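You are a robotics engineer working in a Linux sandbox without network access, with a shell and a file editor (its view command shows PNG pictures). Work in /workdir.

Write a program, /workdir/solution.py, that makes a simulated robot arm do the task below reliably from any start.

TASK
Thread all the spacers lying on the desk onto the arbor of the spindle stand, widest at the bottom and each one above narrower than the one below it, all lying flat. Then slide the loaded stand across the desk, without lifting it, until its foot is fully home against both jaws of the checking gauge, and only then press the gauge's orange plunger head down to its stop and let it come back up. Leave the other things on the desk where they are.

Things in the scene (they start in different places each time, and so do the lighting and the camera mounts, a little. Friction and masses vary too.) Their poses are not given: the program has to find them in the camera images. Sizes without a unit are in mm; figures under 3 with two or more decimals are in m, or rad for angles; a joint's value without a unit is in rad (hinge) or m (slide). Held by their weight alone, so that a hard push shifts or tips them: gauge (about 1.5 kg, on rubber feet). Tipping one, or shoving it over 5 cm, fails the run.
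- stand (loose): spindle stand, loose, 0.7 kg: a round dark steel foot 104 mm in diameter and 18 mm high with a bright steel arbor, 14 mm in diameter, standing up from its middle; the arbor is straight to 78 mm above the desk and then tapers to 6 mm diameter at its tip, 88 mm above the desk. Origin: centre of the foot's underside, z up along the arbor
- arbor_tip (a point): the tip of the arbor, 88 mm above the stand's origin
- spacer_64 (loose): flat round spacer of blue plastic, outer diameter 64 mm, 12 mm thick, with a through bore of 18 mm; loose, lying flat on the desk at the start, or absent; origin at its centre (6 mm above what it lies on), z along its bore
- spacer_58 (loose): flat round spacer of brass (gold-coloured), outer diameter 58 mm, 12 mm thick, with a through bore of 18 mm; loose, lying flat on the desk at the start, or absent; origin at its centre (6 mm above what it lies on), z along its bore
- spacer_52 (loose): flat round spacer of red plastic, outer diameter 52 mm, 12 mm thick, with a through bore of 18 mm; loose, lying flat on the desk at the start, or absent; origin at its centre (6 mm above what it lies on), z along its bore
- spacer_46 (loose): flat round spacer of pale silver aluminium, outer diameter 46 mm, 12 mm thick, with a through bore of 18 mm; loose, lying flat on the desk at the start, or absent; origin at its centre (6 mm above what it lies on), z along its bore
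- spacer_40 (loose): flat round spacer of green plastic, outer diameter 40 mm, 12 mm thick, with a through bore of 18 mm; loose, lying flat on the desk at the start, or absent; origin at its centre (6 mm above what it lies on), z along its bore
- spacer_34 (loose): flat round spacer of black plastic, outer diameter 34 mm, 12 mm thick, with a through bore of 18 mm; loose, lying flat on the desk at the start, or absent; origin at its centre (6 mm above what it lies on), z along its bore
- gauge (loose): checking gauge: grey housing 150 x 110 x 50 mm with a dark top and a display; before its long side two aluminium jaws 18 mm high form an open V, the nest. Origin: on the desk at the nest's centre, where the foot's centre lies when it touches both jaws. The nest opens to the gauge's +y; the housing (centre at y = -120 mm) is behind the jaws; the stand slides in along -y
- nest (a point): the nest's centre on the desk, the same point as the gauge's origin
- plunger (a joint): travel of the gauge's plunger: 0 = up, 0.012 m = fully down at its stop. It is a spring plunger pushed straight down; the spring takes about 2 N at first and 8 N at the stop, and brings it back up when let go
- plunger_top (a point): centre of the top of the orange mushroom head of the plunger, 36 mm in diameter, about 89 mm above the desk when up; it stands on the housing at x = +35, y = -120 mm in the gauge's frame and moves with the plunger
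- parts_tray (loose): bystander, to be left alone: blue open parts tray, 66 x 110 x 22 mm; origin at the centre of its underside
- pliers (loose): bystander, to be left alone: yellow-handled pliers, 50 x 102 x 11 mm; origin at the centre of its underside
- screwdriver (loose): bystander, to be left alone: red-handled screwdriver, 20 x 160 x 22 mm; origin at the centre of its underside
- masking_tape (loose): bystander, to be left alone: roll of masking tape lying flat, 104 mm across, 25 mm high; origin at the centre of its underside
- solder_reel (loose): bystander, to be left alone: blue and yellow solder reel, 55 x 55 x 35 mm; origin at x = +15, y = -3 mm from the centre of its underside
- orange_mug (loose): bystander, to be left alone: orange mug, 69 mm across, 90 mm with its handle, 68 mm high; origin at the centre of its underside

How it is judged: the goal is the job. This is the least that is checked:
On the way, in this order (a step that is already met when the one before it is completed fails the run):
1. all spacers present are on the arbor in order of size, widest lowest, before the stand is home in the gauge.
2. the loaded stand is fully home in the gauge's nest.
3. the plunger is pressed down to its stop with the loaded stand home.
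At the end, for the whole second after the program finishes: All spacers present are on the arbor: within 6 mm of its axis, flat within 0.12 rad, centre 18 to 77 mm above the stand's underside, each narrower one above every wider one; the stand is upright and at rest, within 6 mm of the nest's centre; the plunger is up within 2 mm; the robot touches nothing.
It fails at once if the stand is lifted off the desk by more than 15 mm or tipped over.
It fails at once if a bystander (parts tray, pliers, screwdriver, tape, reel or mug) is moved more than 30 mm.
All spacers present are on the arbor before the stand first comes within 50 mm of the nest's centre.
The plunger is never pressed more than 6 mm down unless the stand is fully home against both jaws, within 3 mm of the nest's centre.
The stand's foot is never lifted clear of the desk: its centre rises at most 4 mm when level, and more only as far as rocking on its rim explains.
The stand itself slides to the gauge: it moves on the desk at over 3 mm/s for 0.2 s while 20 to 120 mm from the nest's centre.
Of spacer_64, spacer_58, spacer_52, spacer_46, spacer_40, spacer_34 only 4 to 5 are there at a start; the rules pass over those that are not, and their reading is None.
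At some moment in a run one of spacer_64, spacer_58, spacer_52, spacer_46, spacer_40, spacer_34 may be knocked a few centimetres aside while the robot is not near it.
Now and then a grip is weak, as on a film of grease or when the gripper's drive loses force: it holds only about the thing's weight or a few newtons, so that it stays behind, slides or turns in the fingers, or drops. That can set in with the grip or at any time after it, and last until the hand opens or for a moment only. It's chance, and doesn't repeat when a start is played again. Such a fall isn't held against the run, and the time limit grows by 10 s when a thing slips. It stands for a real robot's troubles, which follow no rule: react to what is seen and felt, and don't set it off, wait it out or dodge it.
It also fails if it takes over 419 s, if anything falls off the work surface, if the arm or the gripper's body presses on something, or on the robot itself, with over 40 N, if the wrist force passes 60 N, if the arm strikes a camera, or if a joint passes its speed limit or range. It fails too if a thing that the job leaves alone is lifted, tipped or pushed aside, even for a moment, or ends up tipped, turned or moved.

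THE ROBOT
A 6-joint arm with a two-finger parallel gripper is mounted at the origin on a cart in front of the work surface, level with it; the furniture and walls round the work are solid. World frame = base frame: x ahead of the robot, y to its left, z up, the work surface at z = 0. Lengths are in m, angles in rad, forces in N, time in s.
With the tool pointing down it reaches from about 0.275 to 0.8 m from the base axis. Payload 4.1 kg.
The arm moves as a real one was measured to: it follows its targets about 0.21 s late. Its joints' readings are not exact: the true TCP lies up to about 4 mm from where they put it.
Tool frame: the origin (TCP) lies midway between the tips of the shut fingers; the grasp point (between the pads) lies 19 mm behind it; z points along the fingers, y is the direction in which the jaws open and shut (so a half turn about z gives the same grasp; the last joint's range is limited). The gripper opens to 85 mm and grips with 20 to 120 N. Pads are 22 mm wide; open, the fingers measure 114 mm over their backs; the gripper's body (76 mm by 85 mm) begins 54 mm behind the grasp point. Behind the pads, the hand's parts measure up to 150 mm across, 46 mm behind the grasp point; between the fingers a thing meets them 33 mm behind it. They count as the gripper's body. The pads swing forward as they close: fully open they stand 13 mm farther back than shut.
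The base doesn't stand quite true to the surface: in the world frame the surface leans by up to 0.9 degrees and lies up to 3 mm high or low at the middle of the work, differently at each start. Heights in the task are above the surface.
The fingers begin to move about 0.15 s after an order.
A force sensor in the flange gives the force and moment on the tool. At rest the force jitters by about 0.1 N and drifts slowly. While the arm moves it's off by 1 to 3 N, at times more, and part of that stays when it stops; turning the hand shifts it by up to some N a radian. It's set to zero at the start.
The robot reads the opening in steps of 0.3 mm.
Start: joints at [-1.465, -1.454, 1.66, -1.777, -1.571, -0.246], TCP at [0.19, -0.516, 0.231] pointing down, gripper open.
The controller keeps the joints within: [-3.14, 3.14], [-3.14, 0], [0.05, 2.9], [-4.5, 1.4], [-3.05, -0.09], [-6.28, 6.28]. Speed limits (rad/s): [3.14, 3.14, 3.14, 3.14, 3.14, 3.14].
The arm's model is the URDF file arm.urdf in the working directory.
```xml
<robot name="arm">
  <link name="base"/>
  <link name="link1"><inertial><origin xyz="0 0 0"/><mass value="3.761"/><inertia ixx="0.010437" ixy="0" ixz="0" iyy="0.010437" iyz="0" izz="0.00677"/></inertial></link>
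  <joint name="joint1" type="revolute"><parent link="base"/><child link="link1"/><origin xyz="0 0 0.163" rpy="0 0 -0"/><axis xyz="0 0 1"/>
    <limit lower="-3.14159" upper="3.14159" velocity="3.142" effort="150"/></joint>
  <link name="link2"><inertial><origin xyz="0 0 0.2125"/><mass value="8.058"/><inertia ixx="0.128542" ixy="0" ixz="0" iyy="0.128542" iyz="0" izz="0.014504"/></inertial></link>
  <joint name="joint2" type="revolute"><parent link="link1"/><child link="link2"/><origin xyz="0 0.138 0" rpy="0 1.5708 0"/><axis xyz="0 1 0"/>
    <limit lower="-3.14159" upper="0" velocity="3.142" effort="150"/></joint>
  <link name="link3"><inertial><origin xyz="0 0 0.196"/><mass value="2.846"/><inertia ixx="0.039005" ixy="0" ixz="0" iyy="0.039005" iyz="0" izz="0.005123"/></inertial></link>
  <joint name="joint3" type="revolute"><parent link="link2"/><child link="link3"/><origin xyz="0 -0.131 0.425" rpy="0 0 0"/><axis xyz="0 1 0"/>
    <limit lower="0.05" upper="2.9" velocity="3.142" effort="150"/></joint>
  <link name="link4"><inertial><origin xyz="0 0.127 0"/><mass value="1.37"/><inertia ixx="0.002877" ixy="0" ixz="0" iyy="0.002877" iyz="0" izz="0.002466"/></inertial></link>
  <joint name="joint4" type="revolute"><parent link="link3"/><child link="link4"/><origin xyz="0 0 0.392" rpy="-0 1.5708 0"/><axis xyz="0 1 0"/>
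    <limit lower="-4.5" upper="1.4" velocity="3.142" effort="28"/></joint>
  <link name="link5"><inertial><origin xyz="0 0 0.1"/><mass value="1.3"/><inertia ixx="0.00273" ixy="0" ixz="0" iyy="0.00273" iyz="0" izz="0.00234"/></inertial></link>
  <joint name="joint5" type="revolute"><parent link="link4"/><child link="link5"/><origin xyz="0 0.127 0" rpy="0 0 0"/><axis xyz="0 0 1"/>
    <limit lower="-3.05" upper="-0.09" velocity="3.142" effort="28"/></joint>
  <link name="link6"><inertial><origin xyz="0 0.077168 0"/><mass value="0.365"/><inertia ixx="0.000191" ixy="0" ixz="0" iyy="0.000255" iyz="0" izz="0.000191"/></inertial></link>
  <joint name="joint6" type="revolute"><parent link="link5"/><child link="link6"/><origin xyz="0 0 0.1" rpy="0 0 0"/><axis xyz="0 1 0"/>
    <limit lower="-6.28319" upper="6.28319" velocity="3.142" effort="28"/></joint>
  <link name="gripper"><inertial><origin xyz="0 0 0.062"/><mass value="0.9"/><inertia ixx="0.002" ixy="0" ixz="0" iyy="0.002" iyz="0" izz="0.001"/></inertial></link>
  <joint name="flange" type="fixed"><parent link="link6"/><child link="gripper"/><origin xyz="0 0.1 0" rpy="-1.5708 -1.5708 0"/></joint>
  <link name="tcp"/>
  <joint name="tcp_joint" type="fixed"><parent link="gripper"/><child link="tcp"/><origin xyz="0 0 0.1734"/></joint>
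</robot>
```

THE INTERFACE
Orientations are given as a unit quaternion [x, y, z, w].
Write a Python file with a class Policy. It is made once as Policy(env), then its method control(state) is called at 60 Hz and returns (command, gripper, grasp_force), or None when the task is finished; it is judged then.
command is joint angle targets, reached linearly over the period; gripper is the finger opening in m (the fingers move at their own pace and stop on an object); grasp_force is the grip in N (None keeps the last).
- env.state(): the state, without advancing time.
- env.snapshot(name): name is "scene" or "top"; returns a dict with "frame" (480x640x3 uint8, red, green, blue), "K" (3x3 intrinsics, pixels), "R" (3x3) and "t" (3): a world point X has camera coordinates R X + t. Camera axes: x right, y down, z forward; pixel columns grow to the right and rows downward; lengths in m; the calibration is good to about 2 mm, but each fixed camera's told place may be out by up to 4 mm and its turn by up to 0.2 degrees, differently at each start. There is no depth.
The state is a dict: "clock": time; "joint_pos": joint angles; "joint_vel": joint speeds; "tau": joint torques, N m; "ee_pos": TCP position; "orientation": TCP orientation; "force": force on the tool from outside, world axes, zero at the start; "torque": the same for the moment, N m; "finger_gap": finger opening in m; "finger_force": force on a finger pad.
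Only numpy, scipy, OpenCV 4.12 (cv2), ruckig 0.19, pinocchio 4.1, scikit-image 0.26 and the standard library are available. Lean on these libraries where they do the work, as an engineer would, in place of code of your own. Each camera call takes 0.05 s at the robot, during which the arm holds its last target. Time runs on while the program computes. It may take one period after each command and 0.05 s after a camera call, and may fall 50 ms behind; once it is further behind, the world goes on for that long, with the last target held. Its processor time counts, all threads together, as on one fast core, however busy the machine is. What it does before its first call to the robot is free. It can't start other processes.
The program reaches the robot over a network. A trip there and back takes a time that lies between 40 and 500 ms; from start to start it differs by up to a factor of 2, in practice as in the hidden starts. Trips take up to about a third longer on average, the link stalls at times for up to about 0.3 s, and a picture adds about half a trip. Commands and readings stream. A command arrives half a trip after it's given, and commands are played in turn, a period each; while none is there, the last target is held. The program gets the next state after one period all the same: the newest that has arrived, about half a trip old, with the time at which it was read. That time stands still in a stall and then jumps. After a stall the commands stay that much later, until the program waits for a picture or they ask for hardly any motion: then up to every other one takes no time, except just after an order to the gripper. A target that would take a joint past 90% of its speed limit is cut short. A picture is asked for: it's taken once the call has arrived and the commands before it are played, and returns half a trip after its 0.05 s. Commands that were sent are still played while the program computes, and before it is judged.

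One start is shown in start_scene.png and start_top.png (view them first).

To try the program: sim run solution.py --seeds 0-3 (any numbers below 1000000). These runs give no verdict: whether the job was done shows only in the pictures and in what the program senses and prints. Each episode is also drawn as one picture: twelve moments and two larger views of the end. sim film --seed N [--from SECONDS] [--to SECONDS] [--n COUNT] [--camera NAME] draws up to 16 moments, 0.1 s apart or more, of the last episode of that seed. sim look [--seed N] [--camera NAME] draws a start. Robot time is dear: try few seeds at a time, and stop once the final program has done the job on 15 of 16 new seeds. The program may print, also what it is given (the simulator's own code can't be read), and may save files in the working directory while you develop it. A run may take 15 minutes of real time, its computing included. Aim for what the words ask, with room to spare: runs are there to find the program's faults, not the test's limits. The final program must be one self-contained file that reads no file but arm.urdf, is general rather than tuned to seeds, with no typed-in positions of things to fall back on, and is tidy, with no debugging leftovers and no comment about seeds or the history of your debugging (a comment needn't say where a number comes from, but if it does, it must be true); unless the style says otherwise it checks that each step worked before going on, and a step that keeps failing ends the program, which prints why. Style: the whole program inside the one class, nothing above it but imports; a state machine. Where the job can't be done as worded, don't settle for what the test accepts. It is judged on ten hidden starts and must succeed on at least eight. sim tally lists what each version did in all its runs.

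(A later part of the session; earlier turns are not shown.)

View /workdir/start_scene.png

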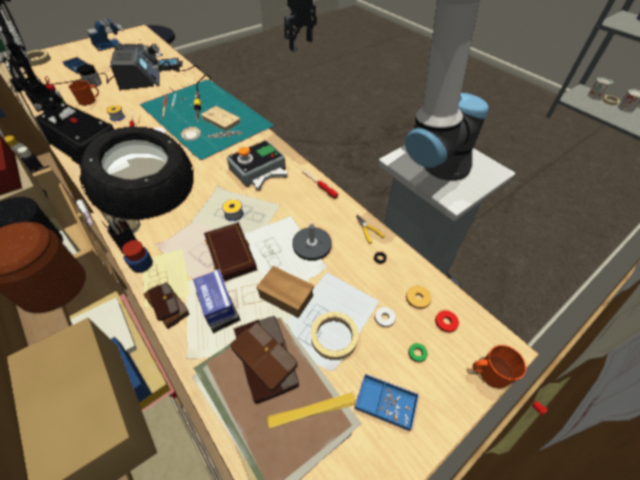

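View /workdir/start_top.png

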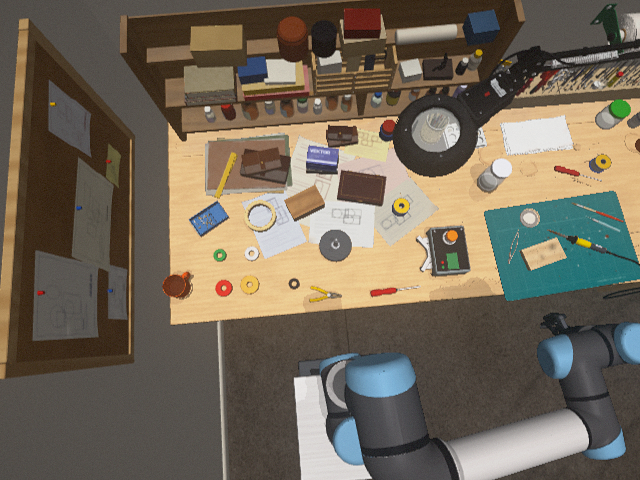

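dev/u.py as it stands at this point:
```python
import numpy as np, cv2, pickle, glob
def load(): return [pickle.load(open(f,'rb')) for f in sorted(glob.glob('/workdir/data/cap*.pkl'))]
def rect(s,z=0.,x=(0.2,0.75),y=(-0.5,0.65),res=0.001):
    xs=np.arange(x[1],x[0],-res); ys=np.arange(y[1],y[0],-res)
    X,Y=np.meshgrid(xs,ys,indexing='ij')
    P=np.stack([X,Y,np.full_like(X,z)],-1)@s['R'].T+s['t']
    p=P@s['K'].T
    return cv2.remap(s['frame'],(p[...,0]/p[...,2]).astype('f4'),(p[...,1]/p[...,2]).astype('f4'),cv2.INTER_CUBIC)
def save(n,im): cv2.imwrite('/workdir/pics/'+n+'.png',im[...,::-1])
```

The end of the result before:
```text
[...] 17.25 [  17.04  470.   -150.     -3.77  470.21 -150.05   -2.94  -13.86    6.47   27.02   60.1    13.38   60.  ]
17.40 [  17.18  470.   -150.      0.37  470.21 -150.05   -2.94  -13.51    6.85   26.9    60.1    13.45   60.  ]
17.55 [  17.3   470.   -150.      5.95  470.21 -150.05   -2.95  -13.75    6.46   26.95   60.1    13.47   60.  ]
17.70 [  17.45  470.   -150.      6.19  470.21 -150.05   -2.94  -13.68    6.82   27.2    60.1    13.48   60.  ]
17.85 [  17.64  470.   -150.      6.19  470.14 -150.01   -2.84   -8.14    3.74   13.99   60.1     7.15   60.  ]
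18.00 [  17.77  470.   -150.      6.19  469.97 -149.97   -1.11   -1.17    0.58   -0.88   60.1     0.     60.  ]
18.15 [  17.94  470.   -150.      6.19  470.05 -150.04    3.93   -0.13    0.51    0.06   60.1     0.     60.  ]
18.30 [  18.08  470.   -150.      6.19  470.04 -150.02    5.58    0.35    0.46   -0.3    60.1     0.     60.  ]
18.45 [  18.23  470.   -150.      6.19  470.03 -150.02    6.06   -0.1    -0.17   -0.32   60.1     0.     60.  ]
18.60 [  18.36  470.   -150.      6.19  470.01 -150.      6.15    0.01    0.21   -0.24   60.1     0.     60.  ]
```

```bash
cd /workdir; cat > dev/g.py <<'E'
from u import *
D=load()
def samp(s,P,im=None):
    p=(P@s['R'].T+s['t'])@s['K'].T
    return cv2.remap(s['frame'].astype('f4'),(p[...,0]/p[...,2]).astype('f4'),(p[...,1]/p[...,2]).astype('f4'),cv2.INTER_LINEAR)
def grid(z,x,y,res):
    X,Y=np.meshgrid(np.arange(*x,res),np.arange(*y,res),indexing='ij'); return np.stack([X,Y,X*0+z],-1)
def gv(s,pose,z):
    G=grid(z,(-.1,.1),(-.2,0.0),.0004); c,n=np.cos(pose[2]),np.sin(pose[2])
    P=G.copy(); P[...,0]=pose[0]+c*G[...,0]-n*G[...,1]; P[...,1]=pose[1]+n*G[...,0]+c*G[...,1]
    return samp(s,P)
acc={.05:[],.018:[]}
for d in D:
    s=d['top'][0]
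    G=grid(.087,(.4,.65),(-.5,-.28),.001); im=samp(s,G); m=((im[...,0]-im[...,2]>130)&(im[...,0]-im[...,1]>60)).astype('u1')
    n,l,st,_=cv2.connectedComponentsWithStats(m); k=1+st[1:,4].argmax(); head=G[l==k].mean(0)[:2]; hc=np.median(im[l==k],0)
    G=grid(.05,(.35,.65),(-.5,-.28),.001); im=samp(s,G); m=((im[...,1]-im[...,2]>25)&(im[...,1]-im[...,0]>25)).astype('u1')
    n,l,st,_=cv2.connectedComponentsWithStats(m); k=1+st[1:,4].argmax(); dis=G[l==k].mean(0)[:2]
    v=head-dis; yaw=np.arctan2(v[1],v[0]); c,n=np.cos(yaw),np.sin(yaw)
    o=head-np.array([[c,-n],[n,c]])@[.035,-.12]
    print(np.linalg.norm(v).round(4),o.round(3),np.degrees(yaw).round(1),hc,np.median(im[l==k],0))
    for z in acc: acc[z].append(gv(s,[*o,yaw],z))
o=[]
for z in acc:
    im=np.mean(acc[z],0).astype('u1').copy()
    for k in range(0,500,25): im[k,::5]=(255,0,255); im[::5,k]=(255,0,255)
    o.append(im)
save('a',cv2.resize(np.hstack(o),None,fx=1.8,fy=1.8))
E
python3 dev/g.py
```

View /workdir/pics/a.png

```text
0.0719 [ 0.521 -0.274] -9.9 [248.9961  130.71094   0.     ] [ 58.853516 128.89746   75.53711 ]
0.0718 [ 0.502 -0.27 ] -8.2 [251.76172 140.00098   0.     ] [ 55.626465 121.14844   71.06836 ]
0.0717 [ 0.49  -0.279] 3.2 [251.57422  133.10938   12.068359] [ 64.40625 124.46973  79.75   ]
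0.0722 [ 0.511 -0.228] 11.4 [245.      128.82422   3.15625] [ 72.25    136.40625  82.14453]
0.072 [ 0.53  -0.258] -8.5 [241.5791  153.29785   9.82373] [ 79.83301 180.      103.02734]
0.0715 [ 0.524 -0.24 ] -3.8 [238.59375  154.16406   20.594238] [ 83.88086 166.0586   97.97461]
0.0725 [ 0.517 -0.272] -1.6 [222.47656 151.79102  47.09375] [ 99.15967  161.54688  108.234375]
0.072 [ 0.521 -0.235] -5.6 [226.17969  136.00195    9.505859] [ 64.21875 137.6836   84.44531]
0.0724 [ 0.502 -0.232] 8.4 [240.77734  163.80078    5.995117] [ 80.171875 158.63281   91.90625 ]
0.0721 [ 0.487 -0.259] -9.3 [2.39867188e+02 1.16353516e+02 7.03125000e-02] [ 55.161133 123.09375   74.68652 ]
0.0727 [ 0.537 -0.272] 7.6 [243.83203 164.9873   33.88086] [ 72.1875  147.01953  88.69043]
0.0721 [ 0.535 -0.275] -6.9 [250.30615  132.06836   13.941406] [ 83.78711 140.47266  92.27344]
```

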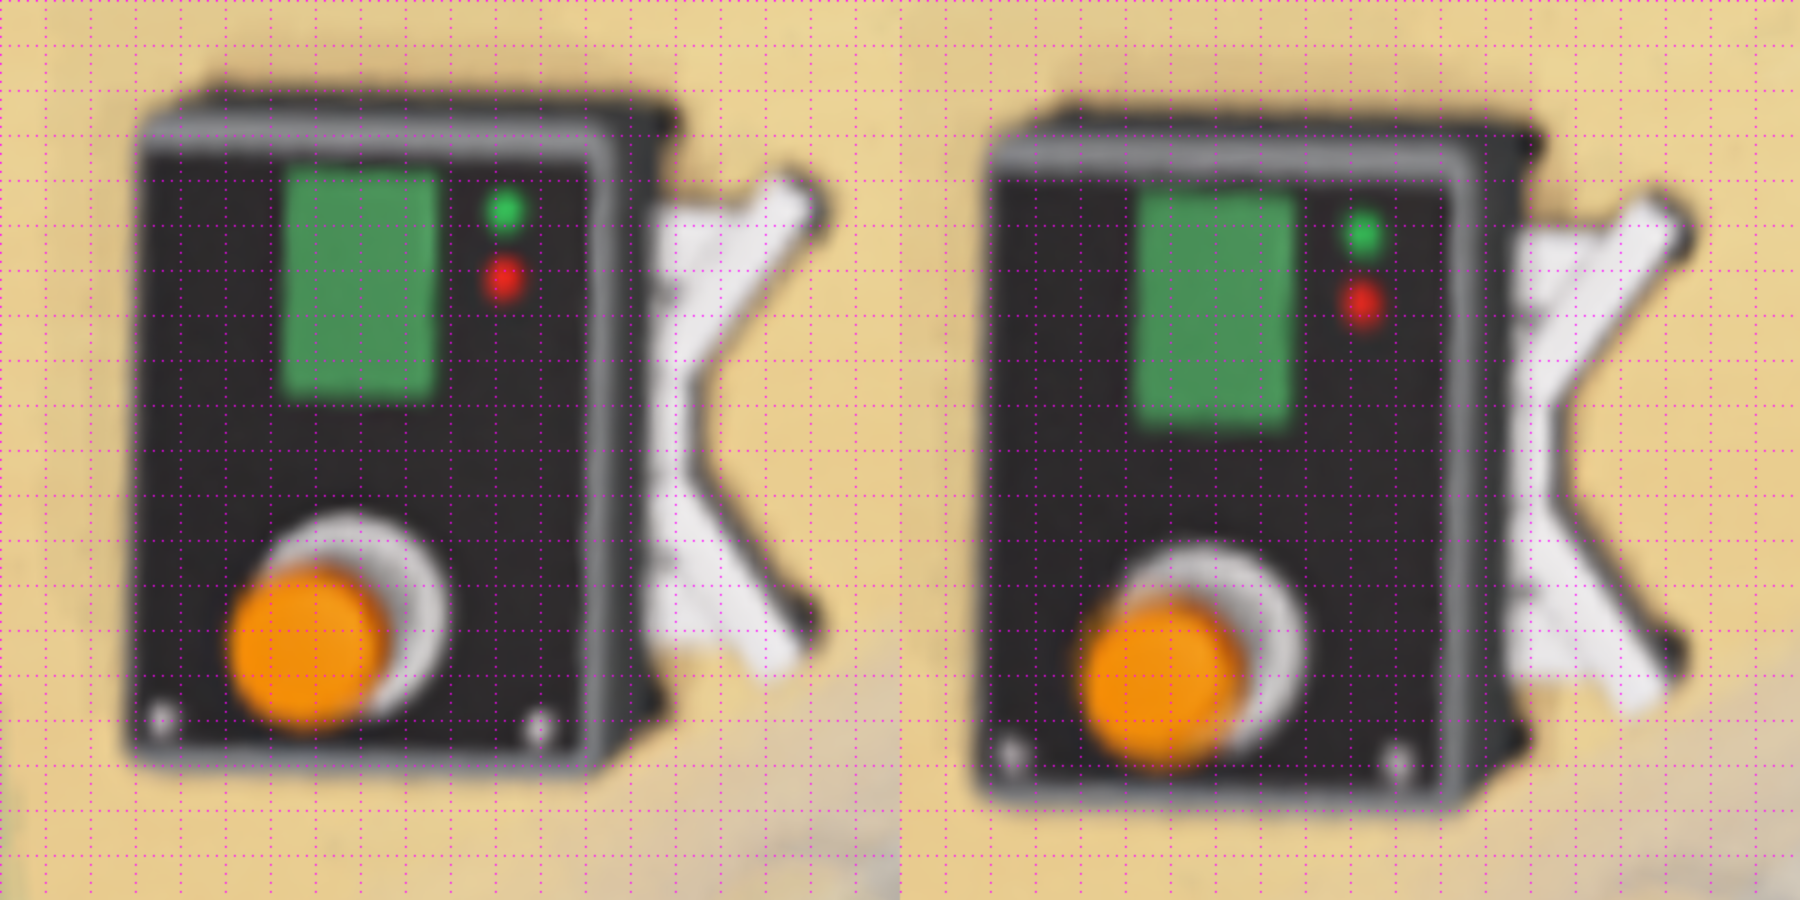

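```bash
cd /workdir; cat > dev/vision.txt <<'E'
    # ------------------------------------------------------------------ vision

    def _desk(self, xy):
        """Height of the desk under xy (any leading shape)."""
        return self.plane[0] + (xy - self.plane_origin) @ self.plane[1:]

    def _sample(self, shot, xy, height):
        """Colours seen at a 2-D array of points lying `height` above the desk."""
        world = np.dstack([xy - self.camera_shift[shot["name"]], self._desk(xy) + height])
        pixel = (world @ (shot["K"] @ shot["R"]).T + shot["K"] @ shot["t"]).astype(np.float32)
        return cv2.remap(shot["frame"], pixel[..., 0] / pixel[..., 2], pixel[..., 1] / pixel[..., 2],
                         cv2.INTER_LINEAR, borderMode=cv2.BORDER_REPLICATE)

    def _grid(self, centre, half_x, half_y):
        xs, ys = (np.arange(-half, half, self.CELL) for half in (half_x, half_y))
        return centre + np.stack(np.meshgrid(xs, ys, indexing="ij"), -1)

    @staticmethod
    def _unit(angle):
        return np.stack([np.cos(angle), np.sin(angle)], -1)

    @staticmethod
    def _turn(angle):
        return np.array([[np.cos(angle), -np.sin(angle)], [np.sin(angle), np.cos(angle)]])

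    @staticmethod
    def _eye(shot):
        return -shot["R"].T @ shot["t"]

    def _shade(self, rgb, colour):
        """A grey level that is high on things of this colour and low on the desk."""
        r, g, b = rgb[..., 0], rgb[..., 1], rgb[..., 2]
        if colour == "silver":
            return np.minimum(np.minimum(r, g), b)
        if colour in ("black", "steel"):
            return -np.maximum(np.maximum(r, g), b)
        return rgb @ np.float32(self.SHADES[colour])

    def _has_colour(self, rgb, colour):
        """Mask of the samples that could be of this colour."""
        hsv = cv2.cvtColor(rgb / 255, cv2.COLOR_RGB2HSV)
        hue, spread, sat_low, sat_high, val_low, val_high = self.COLOURS[colour]
        return ((np.abs((hsv[..., 0] - hue + 180) % 360 - 180) <= spread)
                & (hsv[..., 1] >= sat_low) & (hsv[..., 1] <= sat_high)
                & (hsv[..., 2] >= val_low) & (hsv[..., 2] <= val_high))

    def _edges(self, shot, points, normals, height, colour, span):
        """Along each normal: how far off the shade falls fastest, and by how much."""
        step = 0.0005
        along = np.arange(-span - 0.002, span + 0.0021, step)
        shade = self._shade(self._sample(shot, points[:, None] + along[:, None] * normals[:, None], height), colour)
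        fall = gaussian_filter1d(shade[:, :-8] - shade[:, 8:], 2, axis=1, mode="nearest")
        peak = fall.argmax(1)
        return along[4:-4][peak], fall[np.arange(len(peak)), peak]

    def _fit_disc(self, shot, centre, radius, height, colour, wall=0.0):
        """Fit a disc's outline. `wall` is the height of the side wall that belongs to it.

        Returns the centre and the edge contrast that holds round most of the outline.
        """
        normals = self._unit(np.linspace(0, 2 * np.pi, 48, endpoint=False))
        eye = self._eye(shot)
        rim = radius + np.abs(normals @ (eye[:2] - centre)) * wall / 2 / (eye[2] - height)
        design = np.c_[normals, np.ones(len(normals))]
        for span in (0.007, 0.005, 0.004):
            offset, contrast = self._edges(shot, centre + rim[:, None] * normals, normals,
                                           height - wall / 2, colour, span)
            fit = self._robust_solve(design, offset)
            centre = centre + fit[:2]
        on_outline = (np.abs(offset - design @ fit) < 0.003) & (abs(fit[2]) < 0.003)
        return centre, np.percentile(contrast * on_outline, 30)

    @staticmethod
    def _robust_solve(design, values):
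        weight = np.ones(len(values))
        for _ in range(6):
            fit = np.linalg.lstsq(design * weight[:, None], values * weight, rcond=None)[0]
            weight = 1 / np.hypot(1, (values - design @ fit) / 0.001)
        return fit

    def _face_share(self, shot, centre, inner, outer, height, colour):
        """Share of an annulus that shows the colour."""
        spokes = self._unit(np.linspace(0, 2 * np.pi, 32, endpoint=False))
        points = centre + np.linspace(inner, outer, 4)[:, None, None] * spokes
        return self._has_colour(self._sample(shot, points, height), colour).mean()

    def _candidates(self, shot, grid, inner, outer, height, colour, count):
        """Places in the grid that look most like an annulus of the colour."""
        rgb = self._sample(shot, grid, height)
        reach = int((outer + 0.008) / self.CELL)
        distance = np.hypot(*np.mgrid[-reach:reach + 1, -reach:reach + 1]) * self.CELL
        face = (distance > inner) & (distance < outer)
        surround = (distance > outer) & (distance < outer + 0.008)
        face, surround = (np.float32(mask / mask.sum()) for mask in (face, surround))
        share = cv2.filter2D(np.float32(self._has_colour(rgb, colour)), -1, face)
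        score = cv2.filter2D(self._shade(rgb, colour), -1, face - surround) * share ** 2
        peaks = (score == cv2.dilate(score, np.ones((9, 9), np.uint8))) & (share > 0.45) & (score > 0)
        return grid[peaks][np.argsort(-score[peaks])[:count]]

    def _find_stand(self, shot, grid):
        """Centre of the stand's foot, or None."""
        fits = [self._fit_disc(shot, place, self.FOOT_RADIUS, self.FOOT_HEIGHT, "steel", self.FOOT_HEIGHT)
                for place in self._candidates(shot, grid, 0.038, self.FOOT_RADIUS, self.FOOT_HEIGHT, "steel", 8)]
        centre, contrast = max(fits, key=lambda fit: fit[1], default=(None, 0))
        return centre if contrast > 15 else None

    def _spacer_views(self, shot, grid, size):
        """All rings in one picture that pass for this spacer on the desk: (centre, contrast)."""
        colour, radius, height = self.SPACERS[size], size / 2000, 0.010
        views = []
        for place in self._candidates(shot, grid, self.BORE_RADIUS, radius, height, colour, 6):
            centre, contrast = self._fit_disc(shot, place, radius, height, colour)
            share = self._face_share(shot, centre, self.BORE_RADIUS + 0.003, radius - 0.003, height, colour)
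            if contrast > 4 and share > 0.6:
                views.append((centre, contrast))
        return sorted(views, key=lambda view: -view[1])

    def _triangulate(self, top, top_xy, scene, scene_xy, height):
        """Meet two sightings that were taken to lie at `height`: (xy, true height, miss)."""
        slopes = [(self._eye(shot)[:2] - xy) / (self._eye(shot)[2] - height)
                  for shot, xy in ((top, top_xy), (scene, scene_xy))]
        parallax = slopes[1] - slopes[0]
        rise = (top_xy - scene_xy) @ parallax / (parallax @ parallax)
        return top_xy + rise * slopes[0], height + rise, np.linalg.norm(top_xy - scene_xy - rise * parallax)

    def _find_spacer(self, top, scene, size, highest):
        """A spacer that both cameras agree on and that is not on the arbor, or None."""
        for top_xy, _ in self._spacer_views(top, self.work_grid, size):
            for scene_xy, _ in self._spacer_views(scene, self._grid(top_xy, 0.08, 0.08), size):
                xy, height, miss = self._triangulate(top, top_xy, scene, scene_xy, 0.010)
                if miss < 0.008 and 0 < height < highest and np.linalg.norm(xy - self.stand) > 0.02:
                    return {"xy": xy if height > 0.016 else top_xy, "height": height, "scene_xy": scene_xy}
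        return None

    def _find_head(self, shot, grid):
        """Centres of the discs that pass for the plunger's head, best first."""
        height = self.HEAD_TOP - 0.003
        fits = [self._fit_disc(shot, place, self.HEAD_RADIUS, height, "orange")
                for place in self._candidates(shot, grid, -1, self.HEAD_RADIUS, height, "orange", 6)]
        return [centre for centre, contrast in sorted(fits, key=lambda fit: -fit[1]) if contrast > 15]

    def _find_gauge(self, shot):
        """The nest's centre and the gauge's yaw, or None."""
        for head in self._find_head(shot, self.work_grid):
            # The display lies along the gauge's -x from the head, with the dark top between them.
            angles = np.radians(np.arange(0, 360, 2))
            spokes = head - np.linspace(0.055, 0.09, 8)[:, None, None] * self._unit(angles)
            green = self._has_colour(self._sample(shot, spokes, self.HOUSING_TOP), "green").mean(0)
            if green.max() < 0.9:
                continue
            yaw = np.angle(np.sum(np.exp(1j * angles) * (green > 0.9)))
            for span in (0.009, 0.006):
                yaw += self._housing_twist(shot, head, yaw, span)
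            return head - self._turn(yaw) @ self.HEAD_IN_GAUGE, yaw
        return None

    def _housing_twist(self, shot, head, yaw, span):
        """Angle by which the four edges of the gauge's dark top are turned from `yaw`."""
        middle = head - self._unit(yaw) * self.HEAD_IN_GAUGE[0]
        design, offsets = [], []
        for side, (distance, length) in enumerate([(0.072, 0.036), (0.050, 0.060)] * 2):
            normal, tangent = self._unit(yaw + np.pi / 2 * np.array([side, side + 1]))
            along = np.arange(-length, length, 0.002)
            points = middle + distance * normal + along[:, None] * tangent
            offset, _ = self._edges(shot, points, np.tile(normal, (len(along), 1)), self.HOUSING_TOP, "black", span)
            design.append(np.c_[-along, np.tile(np.eye(4)[side], (len(along), 1))])
            offsets.append(offset)
        return self._robust_solve(np.vstack(design), np.concatenate(offsets))[0]
E
cat > dev/vtest.py <<'E'
from u import *
import time
from scipy.ndimage import gaussian_filter1d
src='''
class V:
    SPACERS = {64: "blue", 58: "brass", 52: "red", 46: "silver", 40: "green", 34: "black"}
    COLOURS = {"blue": (220, 25, 0.4, 1, 0.25, 1), "brass": (46, 18, 0.42, 1, 0.35, 1),
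               "red": (0, 14, 0.45, 1, 0.3, 1), "silver": (0, 180, 0, 0.2, 0.45, 1),
               "green": (130, 35, 0.3, 1, 0.2, 1), "black": (0, 180, 0, 1, 0, 0.42),
               "steel": (0, 180, 0, 0.35, 0.1, 0.62), "orange": (32, 14, 0.65, 1, 0.55, 1)}
    SHADES = {"blue": (-1, 0, 1), "brass": (0.5, 0.5, -1), "red": (1, -1, 0), "green": (-1, 1, 0), "orange": (1, 0, -1)}
    CELL=.002; FOOT_RADIUS=.052; FOOT_HEIGHT=.018; BORE_RADIUS=.009; HEAD_TOP=.089; HEAD_RADIUS=.018; HOUSING_TOP=.05
    HEAD_IN_GAUGE=np.array([.035,-.12])
    def __init__(self):
        self.plane=np.zeros(3); self.plane_origin=np.array([.5,0]); self.camera_shift={'top':np.zeros(2),'scene':np.zeros(2)}
        self.work_grid=self._grid(np.array([.53,0]),.27,.62)
'''+open('dev/vision.txt').read()
exec(src)
np.set_printoptions(precision=1,suppress=True,linewidth=200)
for i,d in enumerate(load()):
    v=V(); t0=time.process_time()
    top,scene=[dict(d[c][0],name=c,frame=d[c][0]['frame'].astype('f4')) for c in ('top','scene')]
    v.stand=v._find_stand(top,v.work_grid); s2=v._find_stand(scene,v._grid(v.stand,.09,.09))
    v.camera_shift['scene']=v.stand-s2
    g=v._find_gauge(top)
    print(i,'stand',v.stand*1e3,(s2-v.stand)*1e3,v._fit_disc(top,v.stand,.052,.018,'steel',.018)[1],v._fit_disc(scene,v.stand,.052,.018,'steel',.018)[1],'gauge',g[0]*1e3,np.degrees(g[1]).round(1))
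    o=[]
    for sg in (-1,1):
        a=g[1]-np.pi/2+sg*np.radians(35); n=v._unit(a); t=v._unit(a+sg*np.pi/2); al=np.arange(-.014,.018,.001)
        off,c=v._edges(top,g[0]+.052*n+al[:,None]*t,np.tile(-n,(len(al),1)),.018,'silver',.005); o.append(off.mean()*1e3)
    print('   jaws',np.array(o),'lat',round((o[0]-o[1])/2/.574,1),'ax',round((o[0]+o[1])/2/.82,1))
    for size in v.SPACERS:
        r=v._find_spacer(top,scene,size,.02)
        if i<0 or 1:
            tv=v._spacer_views(top,v.work_grid,size)
            print('   ',size,None if r is None else (r['xy']*1e3,round(r['height']*1e3,1),(r['scene_xy']-r['xy'])*1e3,round(v._fit_disc(scene,r['scene_xy'],size/2000,.01,v.SPACERS[size])[1])),[(a*1e3,round(b)) for a,b in tv])
    print('   t',time.process_time()-t0)
E
python3 dev/vtest.py | sed 's/array//g; s/np.float64//g'
```

```text
0 stand [566.3  -4.8] [-10.2  -1.6] 101.45267 56.04086 gauge [ 523.5 -273.7] -11.1
   jaws [-0.5 -0.6] lat 0.0 ax -0.7
    64 (([560. , 375.1]), (9.8), ([-0.6,  1.5]), 104) [(([560. , 375.1]), 166), (([674.5, 376.4]), 10)]
    58 (([444.9, 163.6]), (11.4), ([-1.6,  0.1]), 19) [(([444.9, 163.6]), 46)]
    52 (([557.5, 257.2]), (10.2), ([-0.7,  0.8]), 60) [(([557.5, 257.2]), 110)]
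    46 (([538.8, 138.8]), (10.9), ([-0.9, -0. ]), 36) [(([538.8, 138.8]), 20)]
    40 (([454.2, 246.4]), (9.8), ([-0.5,  1.3]), 50) [(([454.2, 246.4]), 108)]
    34 None [(([ 450.9, -431. ]), 43)]
   t 0.549787211
Traceback (most recent call last):
  File "/workdir/dev/vtest.py", line 24, in <module>
    v.camera_shift['scene']=v.stand-s2
                            ~~~~~~~^~~
TypeError: unsupported operand type(s) for -: 'float' and 'NoneType'
```

```bash
cd /workdir; python3 - <<'E' | sed 's/array//g; s/np.float64//g; s/np.float32//g'
import sys; sys.path.insert(0,'dev')
exec(open('dev/vtest.py').read().split('for i,d in')[0])
np.set_printoptions(precision=2,suppress=True,linewidth=200)
def hsv(v,s,c,r,h):
    p=c+np.array([[[r]]])*v._unit(np.linspace(0,6.28,32))
    return cv2.cvtColor(np.median(v._sample(s,p,h),axis=1,keepdims=True)/255,cv2.COLOR_RGB2HSV).ravel()
out={}
for i,d in enumerate(load()):
    v=V()
    top,scene=[dict(d[c][0],name=c,frame=d[c][0]['frame'].astype('f4')) for c in ('top','scene')]
    st=v._find_stand(top,v.work_grid)
    out.setdefault('st',[]).append(np.r_[hsv(v,top,st,.035,.018),hsv(v,scene,st,.035,.018)])
    out.setdefault('desk',[]).append(np.r_[hsv(v,top,np.array([.45,-.1]),.02,.0),hsv(v,scene,np.array([.45,-.1]),.02,.0)])
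    for size in v.SPACERS:
        for c,k in v._spacer_views(top,v._grid(np.array([.48,.27]),.12,.17),size)[:1]:
            r=(size/2000+.009)/2
            c2,k2=v._fit_disc(scene,c,size/2000,.01,v.SPACERS[size])
            out.setdefault(size,[]).append(np.r_[hsv(v,top,c,r,.01),hsv(v,scene,c2,r,.01),k,k2,i])
for k in out: print(k); print(np.array(out[k]))
E
```

```text
st
[[245.74   0.03   0.37  42.09   0.05   0.42]
 [238.65   0.07   0.4  215.43   0.07   0.36]
 [253.24   0.07   0.39 194.48   0.05   0.34]
 [214.53   0.02   0.39 101.09   0.04   0.41]
 [181.07   0.03   0.45  67.84   0.07   0.44]
 [324.33   0.05   0.43  15.85   0.03   0.4 ]
 [308.35   0.05   0.44 350.64   0.06   0.44]
 [247.2    0.06   0.38  36.78   0.04   0.41]
 [ 25.58   0.04   0.42  39.69   0.11   0.44]
 [260.33   0.08   0.37 259.44   0.04   0.31]
 [253.36   0.07   0.45 225.84   0.07   0.4 ]
 [ 24.18   0.06   0.44  38.74   0.14   0.47]]
desk
[[35.94  0.41  0.9  38.86  0.37  0.9 ]
 [38.24  0.41  0.94 37.21  0.39  0.89]
 [38.01  0.38  0.95 37.32  0.39  0.87]
 [36.2   0.45  0.92 39.32  0.42  0.92]
 [55.84  0.27  0.94 48.27  0.33  0.93]
 [57.38  0.29  0.93 50.35  0.32  0.95]
 [55.64  0.28  0.87 44.62  0.32  0.96]
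 [41.94  0.37  0.88 42.96  0.36  0.95]
 [54.86  0.33  0.94 47.57  0.36  0.95]
 [34.    0.41  0.9  34.39  0.41  0.79]
 [50.79  0.31  0.95 43.97  0.33  0.97]
 [37.57  0.41  0.94 38.84  0.4   0.92]]
64
[[217.26   0.8    0.83 223.33   0.61   0.78 165.83 103.92   0.  ]
 [217.91   0.7    0.92 219.     0.8    0.74 169.48 118.35   1.  ]
 [217.89   0.71   0.86 216.96   0.79   0.71 123.91  79.57   2.  ]
 [215.89   0.82   0.79 215.87   0.78   0.8  178.42 128.73   3.  ]
 [213.27   0.78   0.96 219.23   0.65   0.87 171.29  98.56   4.  ]
 [215.24   0.75   0.95 216.33   0.77   0.91 179.24 113.4    5.  ]
 [218.16   0.8    0.87 221.86   0.68   0.89 169.71 113.     7.  ]
 [217.39   0.82   0.89 218.01   0.81   0.74 157.64 101.49   9.  ]
 [216.58   0.73   0.91 218.06   0.79   0.86 175.81 121.5   10.  ]]
58
[[44.46  0.67  0.95 41.85  0.58  0.89 46.45 19.07  0.  ]
 [45.97  0.67  0.98 40.34  0.63  0.92 75.96 25.33  1.  ]
 [35.9   0.72  0.87 36.34  0.66  0.88 31.75 15.17  3.  ]
 [58.26  0.62  0.93 55.62  0.56  0.95 49.44 30.54  5.  ]
 [49.06  0.6   0.88 43.42  0.57  0.94 41.79 27.38  6.  ]
 [49.94  0.65  0.88 47.44  0.59  0.95 42.54 29.44  7.  ]
 [53.6   0.66  0.94 42.26  0.62  0.95 51.63 21.67  8.  ]
 [51.21  0.64  0.96 44.87  0.61  0.95 50.3  27.4  10.  ]
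 [42.14  0.66  0.96 43.7   0.58  0.96 49.32 22.59 11.  ]]
52
[[  2.11   0.85   0.92   4.44   0.73   0.88 109.62  59.48   0.  ]
 [  2.5    0.83   0.93   1.89   0.85   0.8  105.59  54.15   1.  ]
 [  1.57   0.83   0.92   1.95   0.83   0.85 102.33  66.43   2.  ]
 [  3.14   0.91   0.92   2.66   0.84   0.93 114.06  71.2    3.  ]
 [  2.75   0.81   0.95   4.73   0.78   0.93 123.26  71.11   4.  ]
 [  4.54   0.69   0.88   4.2    0.74   0.96  90.4   66.5    6.  ]
 [  4.07   0.79   0.95   6.58   0.77   0.95 113.76  68.15   8.  ]
 [  2.01   0.87   0.86   1.79   0.85   0.69  98.55  55.63   9.  ]
 [  4.27   0.78   0.9    5.59   0.71   0.91  85.81  56.71  11.  ]]
46
[[ 14.96   0.02   0.96  42.17   0.04   0.92  19.53  35.71   0.  ]
 [  5.18   0.01   0.96  59.41   0.03   0.86  65.36  37.37   1.  ]
 [284.74   0.01   0.94  77.86   0.03   0.82  66.35  32.77   2.  ]
 [232.86   0.02   0.97 103.84   0.01   0.94  52.72  46.55   4.  ]
 [291.43   0.02   0.88  26.3    0.01   0.96  51.17  43.01   6.  ]
 [261.76   0.02   0.9   63.17   0.01   0.95  59.54  50.93   7.  ]
 [223.49   0.04   0.98 201.91   0.02   0.96  16.67  25.31   8.  ]]
40
[[136.37   0.7    0.69 119.7    0.47   0.64 108.33  50.24   0.  ]
 [137.77   0.68   0.82 129.89   0.62   0.67 125.83  62.04   2.  ]
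 [134.71   0.78   0.64 128.29   0.64   0.65 111.86  67.46   3.  ]
 [136.43   0.74   0.85 125.37   0.51   0.74 113.61  51.47   4.  ]
 [136.83   0.72   0.88 132.2    0.65   0.82 120.83  78.36   5.  ]
 [132.56   0.58   0.8  120.82   0.48   0.77  86.44  54.36   6.  ]
 [139.04   0.73   0.77 127.27   0.56   0.77 120.12  68.68   7.  ]
 [134.99   0.69   0.91 120.05   0.51   0.81 119.31  62.74   8.  ]
 [139.13   0.76   0.7  134.23   0.67   0.57 107.63  69.75   9.  ]
 [136.26   0.67   0.9  132.56   0.64   0.81 105.23  72.21  10.  ]
 [125.76   0.54   0.65 121.09   0.48   0.69  85.11  66.39  11.  ]]
34
[[231.24   0.08   0.18  31.5    0.23   0.18 118.38  89.52   1.  ]
 [223.34   0.14   0.11  35.61   0.3    0.2  130.5   99.74   3.  ]
 [264.69   0.12   0.2   38.56   0.3    0.31 129.97  77.29   4.  ]
 [276.53   0.1    0.19  37.     0.15   0.23 121.95 106.36   5.  ]
 [ 30.37   0.16   0.27  28.7    0.34   0.34  98.97  82.59   6.  ]
 [241.4    0.06   0.18  30.47   0.21   0.32 115.02  77.04   7.  ]
 [286.91   0.11   0.09  22.55   0.09   0.21 132.46  73.41   9.  ]
 [268.8    0.06   0.2   26.67   0.21   0.22 120.66 109.09  10.  ]
 [ 22.36   0.25   0.28  31.72   0.36   0.33 103.89  74.96  11.  ]]
```

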